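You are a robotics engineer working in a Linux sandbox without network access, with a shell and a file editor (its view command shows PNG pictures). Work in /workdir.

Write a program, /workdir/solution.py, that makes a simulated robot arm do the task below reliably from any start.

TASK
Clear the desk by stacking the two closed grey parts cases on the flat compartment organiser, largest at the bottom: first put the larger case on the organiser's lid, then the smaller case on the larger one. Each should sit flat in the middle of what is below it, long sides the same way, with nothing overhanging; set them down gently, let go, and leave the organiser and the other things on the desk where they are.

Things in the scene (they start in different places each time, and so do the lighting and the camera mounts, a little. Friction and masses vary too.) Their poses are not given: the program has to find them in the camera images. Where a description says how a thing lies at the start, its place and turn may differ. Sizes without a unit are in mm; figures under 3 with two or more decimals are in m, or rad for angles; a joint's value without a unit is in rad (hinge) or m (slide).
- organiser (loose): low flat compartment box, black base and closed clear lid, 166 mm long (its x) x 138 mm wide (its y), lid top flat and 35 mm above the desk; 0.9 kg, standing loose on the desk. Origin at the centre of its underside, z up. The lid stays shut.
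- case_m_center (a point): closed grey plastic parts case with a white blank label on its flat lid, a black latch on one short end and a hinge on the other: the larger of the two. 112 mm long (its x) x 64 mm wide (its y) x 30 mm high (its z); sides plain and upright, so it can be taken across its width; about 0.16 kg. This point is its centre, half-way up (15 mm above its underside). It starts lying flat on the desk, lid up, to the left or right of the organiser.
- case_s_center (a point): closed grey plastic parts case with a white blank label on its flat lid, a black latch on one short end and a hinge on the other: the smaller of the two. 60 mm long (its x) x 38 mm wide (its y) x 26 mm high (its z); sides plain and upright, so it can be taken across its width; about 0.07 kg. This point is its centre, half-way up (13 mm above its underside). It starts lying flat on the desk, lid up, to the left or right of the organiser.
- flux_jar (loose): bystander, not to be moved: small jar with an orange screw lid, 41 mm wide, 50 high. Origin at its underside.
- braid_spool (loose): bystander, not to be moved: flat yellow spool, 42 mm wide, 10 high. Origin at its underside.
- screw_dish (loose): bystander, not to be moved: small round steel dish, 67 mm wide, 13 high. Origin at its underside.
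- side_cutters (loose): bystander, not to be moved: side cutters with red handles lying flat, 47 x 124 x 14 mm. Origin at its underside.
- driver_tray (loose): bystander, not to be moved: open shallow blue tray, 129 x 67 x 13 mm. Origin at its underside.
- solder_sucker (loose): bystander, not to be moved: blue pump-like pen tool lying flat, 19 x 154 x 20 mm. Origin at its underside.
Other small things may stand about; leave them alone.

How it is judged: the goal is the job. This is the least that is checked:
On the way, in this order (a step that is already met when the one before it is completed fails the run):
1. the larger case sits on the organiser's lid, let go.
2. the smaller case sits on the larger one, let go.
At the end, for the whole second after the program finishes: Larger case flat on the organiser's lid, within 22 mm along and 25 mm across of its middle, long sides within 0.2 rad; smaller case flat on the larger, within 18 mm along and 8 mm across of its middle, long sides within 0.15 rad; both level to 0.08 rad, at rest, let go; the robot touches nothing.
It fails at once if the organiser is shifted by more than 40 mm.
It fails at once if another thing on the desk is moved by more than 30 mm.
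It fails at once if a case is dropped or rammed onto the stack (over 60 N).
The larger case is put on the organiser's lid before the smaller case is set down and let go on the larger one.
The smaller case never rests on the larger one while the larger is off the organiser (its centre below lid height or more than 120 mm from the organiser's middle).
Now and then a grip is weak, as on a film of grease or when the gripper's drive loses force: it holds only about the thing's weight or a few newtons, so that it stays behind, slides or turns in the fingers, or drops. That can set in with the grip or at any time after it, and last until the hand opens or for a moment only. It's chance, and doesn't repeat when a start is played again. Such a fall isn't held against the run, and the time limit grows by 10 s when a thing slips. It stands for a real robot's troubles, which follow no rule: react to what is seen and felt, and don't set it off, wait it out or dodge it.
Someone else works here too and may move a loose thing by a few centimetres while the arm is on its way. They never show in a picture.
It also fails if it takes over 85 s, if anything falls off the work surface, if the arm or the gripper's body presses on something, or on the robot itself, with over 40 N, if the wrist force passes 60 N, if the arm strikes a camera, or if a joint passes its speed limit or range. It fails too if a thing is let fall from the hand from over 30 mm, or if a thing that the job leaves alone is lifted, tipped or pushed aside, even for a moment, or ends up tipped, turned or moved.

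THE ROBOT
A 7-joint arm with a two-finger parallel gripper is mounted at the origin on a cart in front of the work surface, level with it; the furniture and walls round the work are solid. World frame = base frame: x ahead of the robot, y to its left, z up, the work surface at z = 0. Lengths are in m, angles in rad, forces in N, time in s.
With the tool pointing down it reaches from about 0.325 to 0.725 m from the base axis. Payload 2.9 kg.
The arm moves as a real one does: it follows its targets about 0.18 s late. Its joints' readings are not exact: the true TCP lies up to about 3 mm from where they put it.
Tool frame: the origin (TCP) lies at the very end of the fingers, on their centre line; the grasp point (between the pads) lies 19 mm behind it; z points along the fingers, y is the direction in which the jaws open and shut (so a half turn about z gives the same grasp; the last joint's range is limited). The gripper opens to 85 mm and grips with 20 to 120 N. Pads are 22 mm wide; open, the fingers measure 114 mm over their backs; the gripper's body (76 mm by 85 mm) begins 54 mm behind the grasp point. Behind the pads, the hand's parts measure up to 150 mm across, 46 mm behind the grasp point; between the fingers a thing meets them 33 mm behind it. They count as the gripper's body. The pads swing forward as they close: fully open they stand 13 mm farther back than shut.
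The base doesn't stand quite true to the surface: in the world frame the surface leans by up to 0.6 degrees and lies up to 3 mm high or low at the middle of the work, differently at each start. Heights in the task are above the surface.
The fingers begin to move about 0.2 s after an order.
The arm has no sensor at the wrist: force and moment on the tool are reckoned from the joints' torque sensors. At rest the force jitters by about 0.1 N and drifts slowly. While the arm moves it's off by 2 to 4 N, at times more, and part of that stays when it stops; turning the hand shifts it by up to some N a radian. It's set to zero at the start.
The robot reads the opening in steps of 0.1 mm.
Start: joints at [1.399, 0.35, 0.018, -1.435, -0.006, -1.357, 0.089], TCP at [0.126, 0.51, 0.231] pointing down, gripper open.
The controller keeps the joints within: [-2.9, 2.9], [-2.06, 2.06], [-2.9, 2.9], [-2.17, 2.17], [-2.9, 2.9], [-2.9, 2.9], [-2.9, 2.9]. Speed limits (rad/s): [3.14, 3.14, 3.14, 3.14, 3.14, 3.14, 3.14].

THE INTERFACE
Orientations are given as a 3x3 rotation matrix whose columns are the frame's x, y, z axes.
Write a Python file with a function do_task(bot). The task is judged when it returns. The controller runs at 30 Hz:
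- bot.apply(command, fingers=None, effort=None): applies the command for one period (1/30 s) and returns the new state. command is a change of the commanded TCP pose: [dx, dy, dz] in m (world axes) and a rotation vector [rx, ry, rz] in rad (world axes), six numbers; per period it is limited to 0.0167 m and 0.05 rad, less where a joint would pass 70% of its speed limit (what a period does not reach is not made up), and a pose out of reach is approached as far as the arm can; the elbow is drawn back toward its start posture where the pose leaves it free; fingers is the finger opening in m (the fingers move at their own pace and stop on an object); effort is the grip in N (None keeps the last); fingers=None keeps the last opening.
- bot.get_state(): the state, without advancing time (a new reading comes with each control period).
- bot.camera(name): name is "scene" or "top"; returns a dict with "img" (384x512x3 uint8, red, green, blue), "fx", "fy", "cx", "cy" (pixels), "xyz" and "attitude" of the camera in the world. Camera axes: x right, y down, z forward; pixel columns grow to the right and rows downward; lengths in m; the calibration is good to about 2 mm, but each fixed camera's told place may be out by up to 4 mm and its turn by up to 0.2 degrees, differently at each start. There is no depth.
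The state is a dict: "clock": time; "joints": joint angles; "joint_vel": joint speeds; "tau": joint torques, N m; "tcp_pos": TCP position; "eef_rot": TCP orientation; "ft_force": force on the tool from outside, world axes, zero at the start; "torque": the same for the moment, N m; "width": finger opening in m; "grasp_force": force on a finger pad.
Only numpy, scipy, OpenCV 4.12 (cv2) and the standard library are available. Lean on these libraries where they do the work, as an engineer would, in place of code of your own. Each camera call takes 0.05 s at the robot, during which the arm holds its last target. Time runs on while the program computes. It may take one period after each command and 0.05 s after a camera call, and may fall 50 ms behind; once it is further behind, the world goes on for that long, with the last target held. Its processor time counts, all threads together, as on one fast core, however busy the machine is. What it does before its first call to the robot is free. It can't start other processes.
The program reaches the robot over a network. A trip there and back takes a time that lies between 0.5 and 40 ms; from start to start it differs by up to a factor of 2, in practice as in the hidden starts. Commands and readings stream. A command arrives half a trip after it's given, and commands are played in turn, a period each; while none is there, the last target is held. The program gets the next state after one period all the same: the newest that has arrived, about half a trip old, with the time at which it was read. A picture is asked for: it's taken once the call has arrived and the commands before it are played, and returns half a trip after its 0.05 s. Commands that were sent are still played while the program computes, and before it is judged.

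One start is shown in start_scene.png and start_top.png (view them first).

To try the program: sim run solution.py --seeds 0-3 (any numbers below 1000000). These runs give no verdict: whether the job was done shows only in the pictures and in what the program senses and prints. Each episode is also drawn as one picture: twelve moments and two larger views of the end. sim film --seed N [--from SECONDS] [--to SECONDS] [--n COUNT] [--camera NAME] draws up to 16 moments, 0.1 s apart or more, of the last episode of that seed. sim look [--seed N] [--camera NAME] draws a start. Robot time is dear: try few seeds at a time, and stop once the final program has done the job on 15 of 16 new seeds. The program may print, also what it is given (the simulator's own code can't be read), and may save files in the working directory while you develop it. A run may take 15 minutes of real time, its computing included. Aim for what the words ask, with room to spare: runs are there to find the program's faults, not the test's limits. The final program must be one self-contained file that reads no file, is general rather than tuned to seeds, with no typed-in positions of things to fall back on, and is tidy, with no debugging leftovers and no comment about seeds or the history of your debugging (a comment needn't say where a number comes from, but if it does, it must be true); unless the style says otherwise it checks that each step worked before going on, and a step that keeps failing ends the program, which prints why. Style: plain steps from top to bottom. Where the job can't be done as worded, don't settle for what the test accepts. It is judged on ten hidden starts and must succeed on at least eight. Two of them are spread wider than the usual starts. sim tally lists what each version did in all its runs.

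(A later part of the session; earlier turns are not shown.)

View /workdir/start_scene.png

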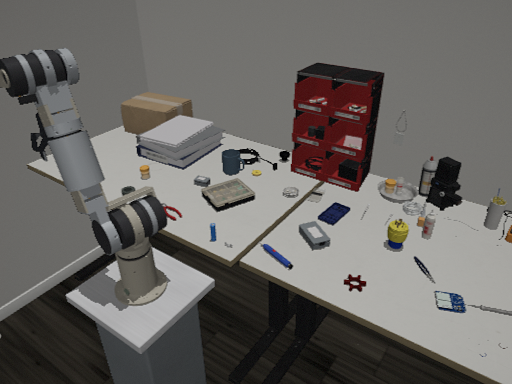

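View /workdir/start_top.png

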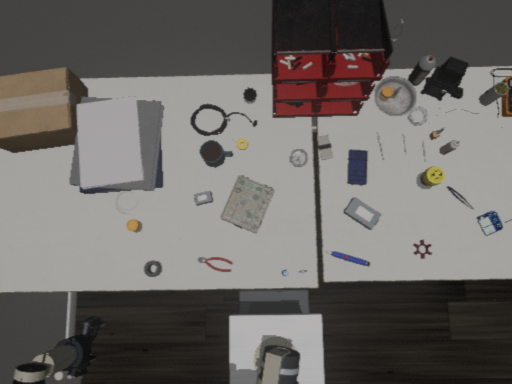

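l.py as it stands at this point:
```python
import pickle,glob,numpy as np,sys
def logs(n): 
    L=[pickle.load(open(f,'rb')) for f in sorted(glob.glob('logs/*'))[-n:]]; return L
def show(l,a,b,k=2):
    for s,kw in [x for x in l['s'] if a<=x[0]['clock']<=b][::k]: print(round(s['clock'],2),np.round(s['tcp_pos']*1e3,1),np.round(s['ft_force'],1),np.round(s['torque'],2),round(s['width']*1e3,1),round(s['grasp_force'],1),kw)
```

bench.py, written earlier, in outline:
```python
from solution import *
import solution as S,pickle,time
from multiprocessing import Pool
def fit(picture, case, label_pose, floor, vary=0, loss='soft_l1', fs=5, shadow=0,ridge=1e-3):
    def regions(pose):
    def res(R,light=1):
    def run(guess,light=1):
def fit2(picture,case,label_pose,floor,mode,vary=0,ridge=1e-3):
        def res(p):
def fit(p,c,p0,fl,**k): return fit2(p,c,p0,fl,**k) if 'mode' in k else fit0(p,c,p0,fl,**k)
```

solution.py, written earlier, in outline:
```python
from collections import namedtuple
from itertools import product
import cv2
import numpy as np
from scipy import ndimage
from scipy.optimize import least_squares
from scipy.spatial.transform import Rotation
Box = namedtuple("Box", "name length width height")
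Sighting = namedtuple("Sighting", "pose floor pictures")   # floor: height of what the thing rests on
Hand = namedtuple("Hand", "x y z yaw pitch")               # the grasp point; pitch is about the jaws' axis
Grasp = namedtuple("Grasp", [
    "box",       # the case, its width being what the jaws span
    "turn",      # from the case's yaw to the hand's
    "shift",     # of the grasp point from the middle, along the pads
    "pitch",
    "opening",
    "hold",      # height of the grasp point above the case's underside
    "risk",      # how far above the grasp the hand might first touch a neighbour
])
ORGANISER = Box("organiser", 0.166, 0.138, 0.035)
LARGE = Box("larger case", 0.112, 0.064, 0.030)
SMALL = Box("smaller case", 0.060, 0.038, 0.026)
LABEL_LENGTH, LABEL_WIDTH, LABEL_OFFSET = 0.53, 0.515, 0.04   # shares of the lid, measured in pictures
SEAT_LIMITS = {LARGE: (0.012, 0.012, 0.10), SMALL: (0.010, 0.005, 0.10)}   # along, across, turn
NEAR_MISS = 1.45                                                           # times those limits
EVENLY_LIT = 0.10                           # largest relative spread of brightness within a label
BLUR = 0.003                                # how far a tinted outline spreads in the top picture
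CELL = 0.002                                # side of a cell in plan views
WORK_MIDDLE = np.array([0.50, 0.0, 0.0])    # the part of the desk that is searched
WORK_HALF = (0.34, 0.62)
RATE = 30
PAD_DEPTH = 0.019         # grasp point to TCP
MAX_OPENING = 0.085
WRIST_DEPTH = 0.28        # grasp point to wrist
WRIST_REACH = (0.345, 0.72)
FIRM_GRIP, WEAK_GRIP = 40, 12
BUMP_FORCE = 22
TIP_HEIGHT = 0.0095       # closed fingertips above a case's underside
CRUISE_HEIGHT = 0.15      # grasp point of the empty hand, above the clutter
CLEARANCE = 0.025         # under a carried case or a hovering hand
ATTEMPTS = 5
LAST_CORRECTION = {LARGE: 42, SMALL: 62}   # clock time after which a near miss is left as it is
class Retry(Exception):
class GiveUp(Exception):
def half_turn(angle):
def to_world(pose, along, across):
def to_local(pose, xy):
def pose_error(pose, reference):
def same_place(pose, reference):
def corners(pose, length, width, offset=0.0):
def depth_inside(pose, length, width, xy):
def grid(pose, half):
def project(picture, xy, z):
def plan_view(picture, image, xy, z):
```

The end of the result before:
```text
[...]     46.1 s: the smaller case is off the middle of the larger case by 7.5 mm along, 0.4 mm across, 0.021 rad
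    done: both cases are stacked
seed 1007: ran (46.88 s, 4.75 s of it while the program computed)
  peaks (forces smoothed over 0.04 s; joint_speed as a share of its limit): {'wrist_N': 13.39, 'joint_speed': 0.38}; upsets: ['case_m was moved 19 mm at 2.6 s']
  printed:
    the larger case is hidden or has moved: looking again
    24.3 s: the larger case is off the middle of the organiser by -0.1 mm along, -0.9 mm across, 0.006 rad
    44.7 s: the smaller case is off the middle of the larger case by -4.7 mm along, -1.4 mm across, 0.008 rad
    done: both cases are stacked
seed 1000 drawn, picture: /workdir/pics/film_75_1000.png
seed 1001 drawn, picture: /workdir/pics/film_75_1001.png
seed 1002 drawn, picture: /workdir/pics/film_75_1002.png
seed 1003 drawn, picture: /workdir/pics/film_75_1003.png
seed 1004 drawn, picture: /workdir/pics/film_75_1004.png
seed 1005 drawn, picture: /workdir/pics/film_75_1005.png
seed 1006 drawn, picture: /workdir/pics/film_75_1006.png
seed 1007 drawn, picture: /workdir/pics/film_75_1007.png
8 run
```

```bash
cd /workdir; cat > ends.py <<'E'
import cv2,numpy as np,sys,glob
ims=[]
for f in sys.argv[1:]:
    a=cv2.imread(f);t=a[675:,:600];s=a[675:,600:]
    ims.append(np.vstack([cv2.resize(t[170:300,225:355],(380,380),interpolation=cv2.INTER_CUBIC),cv2.resize(s[170:280,210:360],(380,279),interpolation=cv2.INTER_CUBIC)]));cv2.putText(ims[-1],f[-8:-4],(4,18),0,.6,(0,0,255),2)
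cv2.imwrite('m0.png',np.vstack([np.hstack(ims[i:i+4]) for i in range(0,len(ims),4)]))
E
python3 ends.py pics/film_75_100*.png; ./mkdev.sh; sim run dev.py --seeds 1005 | grep -v follow; python3 -c "
from l import *
from solution import *
l=logs(1)[0];tops=[p for t,n,p in l['pics'] if n=='top'];ims=[]
seen={ORGANISER:find_organiser((tops[0],))};k=find_case((tops[0],0),SMALL,seen);m=find_case((tops[3],0),LARGE,seen);e=find_case((tops[-1],0),SMALL,{LARGE:m})
for p,pose,z in((tops[0],k.pose,.026),(tops[-1],m.pose,.091),(tops[-1],e.pose,.091)):
    u,v=np.meshgrid(np.linspace(-.07,.07,467),np.linspace(-.045,.045,301));im=cv2.remap(p['img'],np.float32(project(p,to_world(pose,u,v),z)),None,cv2.INTER_CUBIC)
    cv2.rectangle(im,(233-100,150-63),(233+100,150+63),(255,0,0));ims.append(im)
cv2.imwrite('m1.png',np.clip(np.hstack(ims)*1.25,0,255).astype(np.uint8)[...,::-1])
"
```

View /workdir/m0.png

View /workdir/m1.png

```text
seed 1005: ran (42.35 s, 4.86 s of it while the program computed)
  peaks (forces smoothed over 0.04 s; joint_speed as a share of its limit): {'wrist_N': 9.94, 'joint_speed': 0.33}
  printed:
      [0.2] survey org [0.49, -0.032, 2.784]@0 lar [0.517, 0.302, 1.537]@0 sma [0.449, -0.32, 2.518]@0 offset [0. 0. 0.]
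      [0.2] plan_grasp [0.0, 0.0, 0.0, 0.085, 0.021, 0.0]
      [9.0] pick_up w 63.1 f 48
      [16.1] set_down dz 4.3
      [19.8] survey org [0.49, -0.032, 2.775]@0 lar [0.493, -0.041, 5.945]@35 sma [0.449, -0.32, 2.52]@0 offset [0. 0. 0.]
    19.8 s: the larger case is off the middle of the organiser by -6.1 mm along, 6.9 mm across, 0.029 rad
      [19.8] plan_grasp [0.0, 0.0, 0.0, 0.072, 0.026, 0.0]
      [30.4] pick_up w 37.0 f 42
      [36.5] set_down dz 1.2
      [40.0] survey org [0.49, -0.032, 2.775]@0 lar [0.493, -0.041, 5.945]@35 sma [0.494, -0.038, 2.717]@65 offset [2.4 6.5 0. ]
    40.0 s: the smaller case is off the middle of the larger case by -0.2 mm along, 2.3 mm across, -0.087 rad
    done: both cases are stacked
seed 1005 drawn, picture: /workdir/pics/film_76_1005.png
1 run
```

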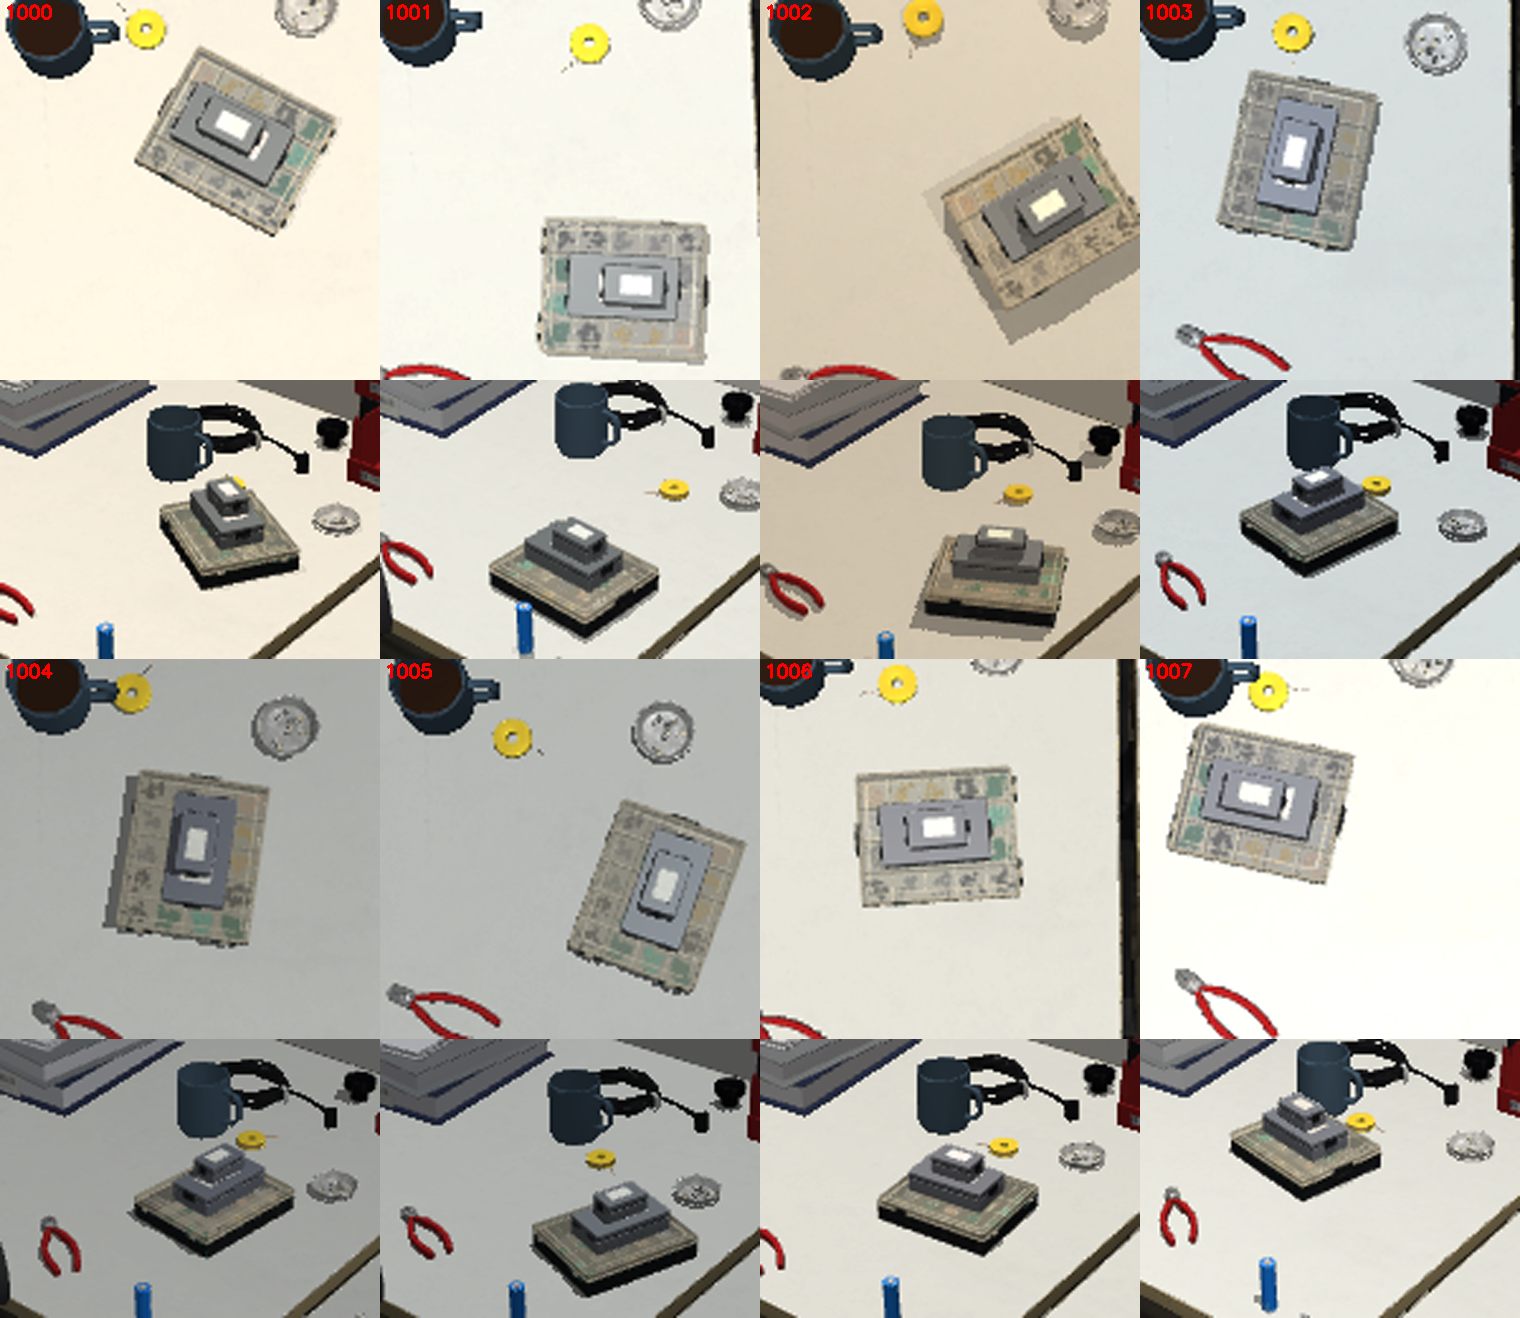

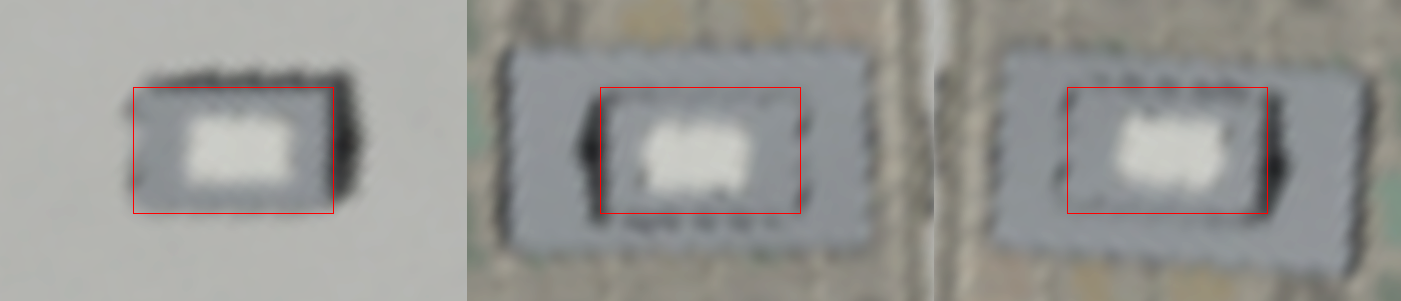

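```bash
cd /workdir; cat > t14.py <<'E'
from l import *
from solution import *
import bench as Bn,os
items=[]
def lp(top,case,floor):
    sc,a=find_label(top,case,None);c=np.asarray(top['xyz']);n=floor/(c[2]-case.height);return np.r_[a[:2]+n*(c[:2]-a[:2]),a[2]]
if not os.path.exists('stk.pkl'):
  for l in logs(200):
    tops=[p for t,n,p in l['pics'] if n=='top'];end=tops[-1]
    if not 38<l['s'][-1][0]['clock']<70 or find_label(end,LARGE,None)[0]>.88: continue
    seen={ORGANISER:find_organiser((end,))}
    for p in tops[::-1]:
        if find_label(p,LARGE,None)[0]>.93: m=find_case((p,),LARGE,seen);break
    if m.floor>0: items.append((end,lp(end,SMALL,.065),m.pose))
  pickle.dump(items,open('stk.pkl','wb'))
items=pickle.load(open('stk.pkl','rb'));print(len(items))
def rep(n,f):
    e=np.array([pose_error(f(p,p0,m),m)[2] for p,p0,m in items])*1e3;print(n,'rms',np.sqrt((e**2).mean()).round(1),'last',e[-1].round(),np.sort(abs(e))[-5:].round())
rep('now',lambda p,p0,m:fit_case(p,SMALL,p0,.065))
rep('now, true init',lambda p,p0,m:fit_case(p,SMALL,np.r_[p0[:2],m[2]],.065))
rep('twice',lambda p,p0,m:fit_case(p,SMALL,(lambda q:np.r_[p0[:2],q[2]])(fit_case(p,SMALL,p0,.065)),.065))
for k,v in Bn.V.items(): rep(k,lambda p,p0,m:Bn.fit(p,SMALL,p0,.065,**v))
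for v in (dict(vary=3),dict(vary=3,fs=20),dict(vary=3,loss='cauchy',fs=10),dict(vary=3,loss='cauchy',fs=20),dict(vary=1),dict(vary=2)): rep(str(v),lambda p,p0,m:Bn.fit(p,SMALL,p0,.065,**v))
E
OMP_NUM_THREADS=1 python3 t14.py 2>/dev/null
```

```text
27
now rms 32.6 last -86.0 [39. 41. 64. 86. 94.]
now, true init rms 25.9 last -28.0 [32. 36. 39. 65. 69.]
twice rms 30.7 last -74.0 [39. 40. 63. 74. 89.]
base rms 28.5 last -44.0 [ 32.  36.  43.  44. 110.]
vary3c rms 32.6 last -86.0 [39. 41. 64. 86. 94.]
shadow rms 23.2 last -44.0 [32. 33. 43. 44. 68.]
Lplain rms 25.9 last -65.0 [39. 41. 45. 59. 65.]
Lclip rms 23.0 last -50.0 [35. 37. 44. 50. 60.]
Lvary rms 28.2 last -83.0 [37. 45. 50. 61. 83.]
Llogvary rms 28.7 last -88.0 [38. 46. 49. 61. 88.]
Lshadow rms 28.5 last -64.0 [38. 47. 59. 64. 75.]
{'vary': 3} rms 31.5 last -79.0 [ 33.  43.  48.  79. 102.]
{'vary': 3, 'fs': 20} rms 28.8 last -64.0 [ 28.  34.  43.  64. 100.]
{'vary': 3, 'loss': 'cauchy', 'fs': 10} rms 30.1 last -68.0 [ 33.  37.  49.  68. 102.]
{'vary': 3, 'loss': 'cauchy', 'fs': 20} rms 28.8 last -55.0 [ 34.  34.  43.  55. 100.]
{'vary': 1} rms 28.2 last -42.0 [ 32.  36.  42.  43. 111.]
{'vary': 2} rms 31.1 last -76.0 [ 34.  43.  51.  76. 102.]
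```

```bash
cd /workdir; sim run solution.py --seeds 1008-1015 > f2.txt; grep -v drawn f2.txt; python3 ends.py $(grep drawn f2.txt | awk '{print $NF}'); sim tally solution.py; sim tally | tail -30
```

View /workdir/m0.png

```text
seed 1008: ran (50.59 s, 4.62 s of it while the program computed)
  peaks (forces smoothed over 0.04 s; joint_speed as a share of its limit): {'wrist_N': 7.76, 'joint_speed': 0.48}; upsets: ['case_m was moved 19 mm at 3.5 s']
  printed:
    the larger case is hidden or has moved: looking again
    25.3 s: the larger case is off the middle of the organiser by -0.4 mm along, -3.5 mm across, -0.007 rad
    the grip on the smaller case is weak: gripping afresh
    48.5 s: the smaller case is off the middle of the larger case by 8.2 mm along, 1.9 mm across, -0.014 rad
    done: both cases are stacked
seed 1009: ran (47.14 s, 4.69 s of it while the program computed)
  peaks (forces smoothed over 0.04 s; joint_speed as a share of its limit): {'wrist_N': 12.14, 'joint_speed': 0.25}; upsets: ['case_m was moved 32 mm at 3.2 s']
  printed:
    the larger case is hidden or has moved: looking again
    25.4 s: the larger case is off the middle of the organiser by 0.6 mm along, 2.3 mm across, 0.004 rad
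    44.9 s: the smaller case is off the middle of the larger case by -0.5 mm along, 0.4 mm across, 0.020 rad
    done: both cases are stacked
seed 1010: ran (45.48 s, 4.37 s of it while the program computed)
  peaks (forces smoothed over 0.04 s; joint_speed as a share of its limit): {'wrist_N': 11.42, 'joint_speed': 0.54}
  printed:
    the grip on the larger case is weak: gripping afresh
    23.5 s: the larger case is off the middle of the organiser by 2.0 mm along, 1.0 mm across, 0.011 rad
    43.3 s: the smaller case is off the middle of the larger case by -0.7 mm along, 1.1 mm across, 0.001 rad
    done: both cases are stacked
seed 1011: ran (49.24 s, 4.87 s of it while the program computed)
  peaks (forces smoothed over 0.04 s; joint_speed as a share of its limit): {'wrist_N': 9.88, 'joint_speed': 0.52}; upsets: ['case_m was moved 32 mm at 2.7 s']
  printed:
    the larger case is hidden or has moved: looking again
    25.8 s: the larger case is off the middle of the organiser by -1.7 mm along, -6.2 mm across, 0.002 rad
    47.0 s: the smaller case is off the middle of the larger case by 5.6 mm along, -0.4 mm across, -0.016 rad
    done: both cases are stacked
seed 1012: ran (43.74 s, 4.46 s of it while the program computed)
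  peaks (forces smoothed over 0.04 s; joint_speed as a share of its limit): {'wrist_N': 11.4, 'joint_speed': 0.51}
  printed:
    the grip on the larger case is weak: gripping afresh
    19.9 s: the larger case is off the middle of the organiser by 4.6 mm along, -8.0 mm across, 0.003 rad
    41.6 s: the smaller case is off the middle of the larger case by 2.6 mm along, -1.3 mm across, -0.007 rad
    done: both cases are stacked
seed 1013: ran (47.23 s, 4.76 s of it while the program computed)
  peaks (forces smoothed over 0.04 s; joint_speed as a share of its limit): {'wrist_N': 9.7, 'joint_speed': 0.54}; upsets: ['case_m was moved 30 mm at 4.8 s']
  printed:
    the larger case is hidden or has moved: looking again
    26.8 s: the larger case is off the middle of the organiser by 0.8 mm along, 0.4 mm across, 0.002 rad
    45.1 s: the smaller case is off the middle of the larger case by 0.6 mm along, -0.9 mm across, -0.004 rad
    done: both cases are stacked
seed 1014: ran (43.6 s, 4.52 s of it while the program computed)
  peaks (forces smoothed over 0.04 s; joint_speed as a share of its limit): {'wrist_N': 12.69, 'joint_speed': 0.37}
  printed:
    19.2 s: the larger case is off the middle of the organiser by 1.2 mm along, -0.3 mm across, 0.008 rad
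    41.4 s: the smaller case is off the middle of the larger case by 8.9 mm along, -1.8 mm across, -0.015 rad
    done: both cases are stacked
seed 1015: ran (49.58 s, 4.72 s of it while the program computed)
  peaks (forces smoothed over 0.04 s; joint_speed as a share of its limit): {'wrist_N': 6.95, 'joint_speed': 0.53}; upsets: ['case_m was moved 29 mm at 4.8 s']
  printed:
    the larger case is hidden or has moved: looking again
    27.2 s: the larger case is off the middle of the organiser by 4.2 mm along, 2.2 mm across, 0.005 rad
    47.4 s: the smaller case is off the middle of the larger case by 0.4 mm along, -1.8 mm across, -0.011 rad
    done: both cases are stacked
8 run
versions 1-5: 37 runs
version 6, dev.py: 4 runs, on seeds 15,109,132,163; peak wrist force 60 N, highest fall 0 mm, largest shift of a thing to be left alone 0 mm
version 7, dev.py: 4 runs, on seeds 11,15,48,163; peak wrist force 13 N, highest fall 0 mm, largest shift of a thing to be left alone 0 mm
version 8, devA.py: 1 runs, on seeds 5; peak wrist force 15 N, highest fall 6 mm, largest shift of a thing to be left alone 0 mm
version 9, devB.py: 3 runs, on seeds 5,7,10; peak wrist force 13 N, highest fall 15 mm, largest shift of a thing to be left alone 0 mm
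version 10, devC.py: 2 runs, on seeds 5,7; peak wrist force 10 N, highest fall 18 mm, largest shift of a thing to be left alone 0 mm
version 11, dev.py: 8 runs, on seeds 200-207; peak wrist force 16 N, highest fall 0 mm, largest shift of a thing to be left alone 0 mm
version 12, dev.py: 3 runs, on seeds 90,94,205; peak wrist force 11 N, highest fall 0 mm, largest shift of a thing to be left alone 0 mm
version 13, devD.py: 1 runs, on seeds 7; peak wrist force 12 N, highest fall 0 mm, largest shift of a thing to be left alone 0 mm
version 14, devE.py: 1 runs, on seeds 16; peak wrist force 9 N, highest fall 73 mm, largest shift of a thing to be left alone 0 mm
version 15, dev.py: 3 runs, on seeds 28,73,138; peak wrist force 21 N, highest fall 0 mm, largest shift of a thing to be left alone 0 mm
version 16, solution.py as it stands: 16 runs, on seeds 1000-1015; peak wrist force 18 N, highest fall 0 mm, largest shift of a thing to be left alone 0 mm
version 17, dev.py: 1 runs, on seeds 1005; peak wrist force 10 N, highest fall 1 mm, largest shift of a thing to be left alone 0 mm
versions 1-5: 37 runs
version 6, dev.py: 4 runs, on seeds 15,109,132,163; peak wrist force 60 N, highest fall 0 mm, largest shift of a thing to be left alone 0 mm
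version 7, dev.py: 4 runs, on seeds 11,15,48,163; peak wrist force 13 N, highest fall 0 mm, largest shift of a thing to be left alone 0 mm
version 8, devA.py: 1 runs, on seeds 5; peak wrist force 15 N, highest fall 6 mm, largest shift of a thing to be left alone 0 mm
version 9, devB.py: 3 runs, on seeds 5,7,10; peak wrist force 13 N, highest fall 15 mm, largest shift of a thing to be left alone 0 mm
version 10, devC.py: 2 runs, on seeds 5,7; peak wrist force 10 N, highest fall 18 mm, largest shift of a thing to be left alone 0 mm
version 11, dev.py: 8 runs, on seeds 200-207; peak wrist force 16 N, highest fall 0 mm, largest shift of a thing to be left alone 0 mm
version 12, dev.py: 3 runs, on seeds 90,94,205; peak wrist force 11 N, highest fall 0 mm, largest shift of a thing to be left alone 0 mm
version 13, devD.py: 1 runs, on seeds 7; peak wrist force 12 N, highest fall 0 mm, largest shift of a thing to be left alone 0 mm
version 14, devE.py: 1 runs, on seeds 16; peak wrist force 9 N, highest fall 73 mm, largest shift of a thing to be left alone 0 mm
version 15, dev.py: 3 runs, on seeds 28,73,138; peak wrist force 21 N, highest fall 0 mm, largest shift of a thing to be left alone 0 mm
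version 16, solution.py as it stands: 16 runs, on seeds 1000-1015; peak wrist force 18 N, highest fall 0 mm, largest shift of a thing to be left alone 0 mm
version 17, dev.py: 1 runs, on seeds 1005; peak wrist force 10 N, highest fall 1 mm, largest shift of a thing to be left alone 0 mm
```

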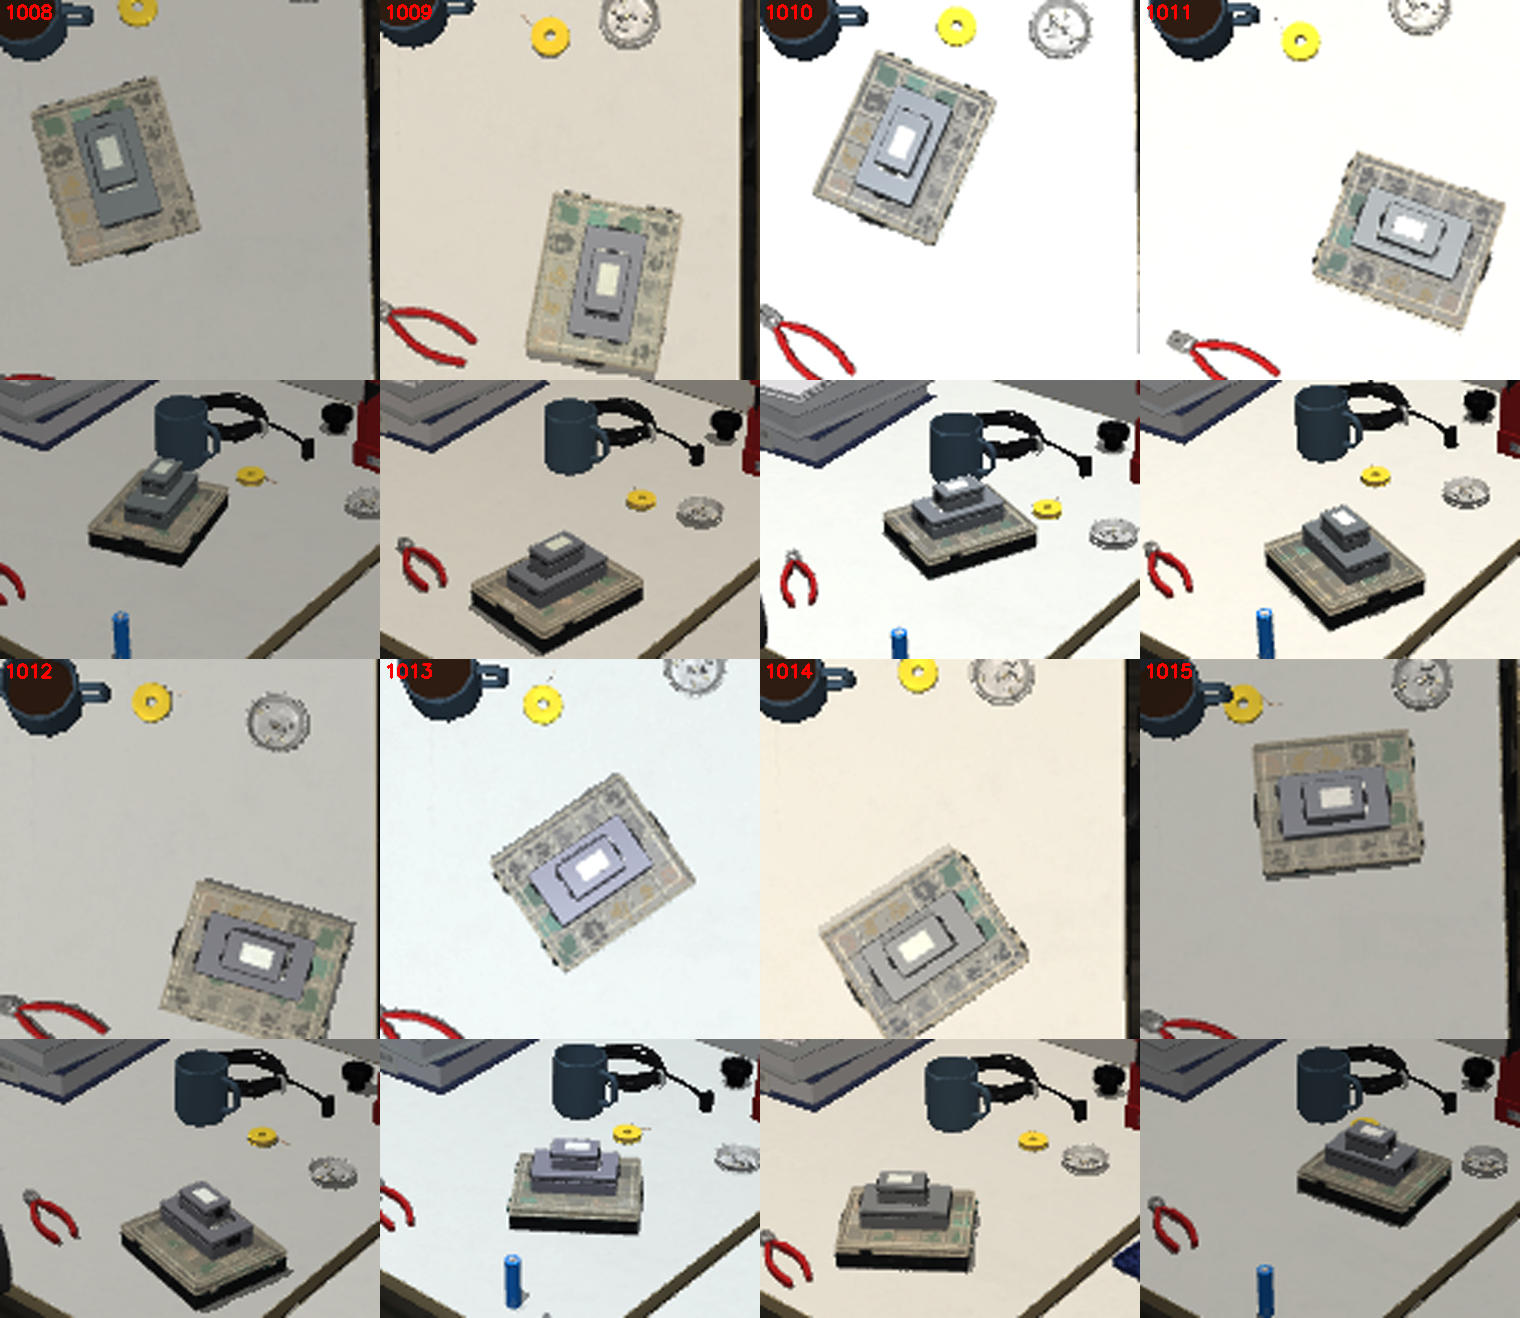

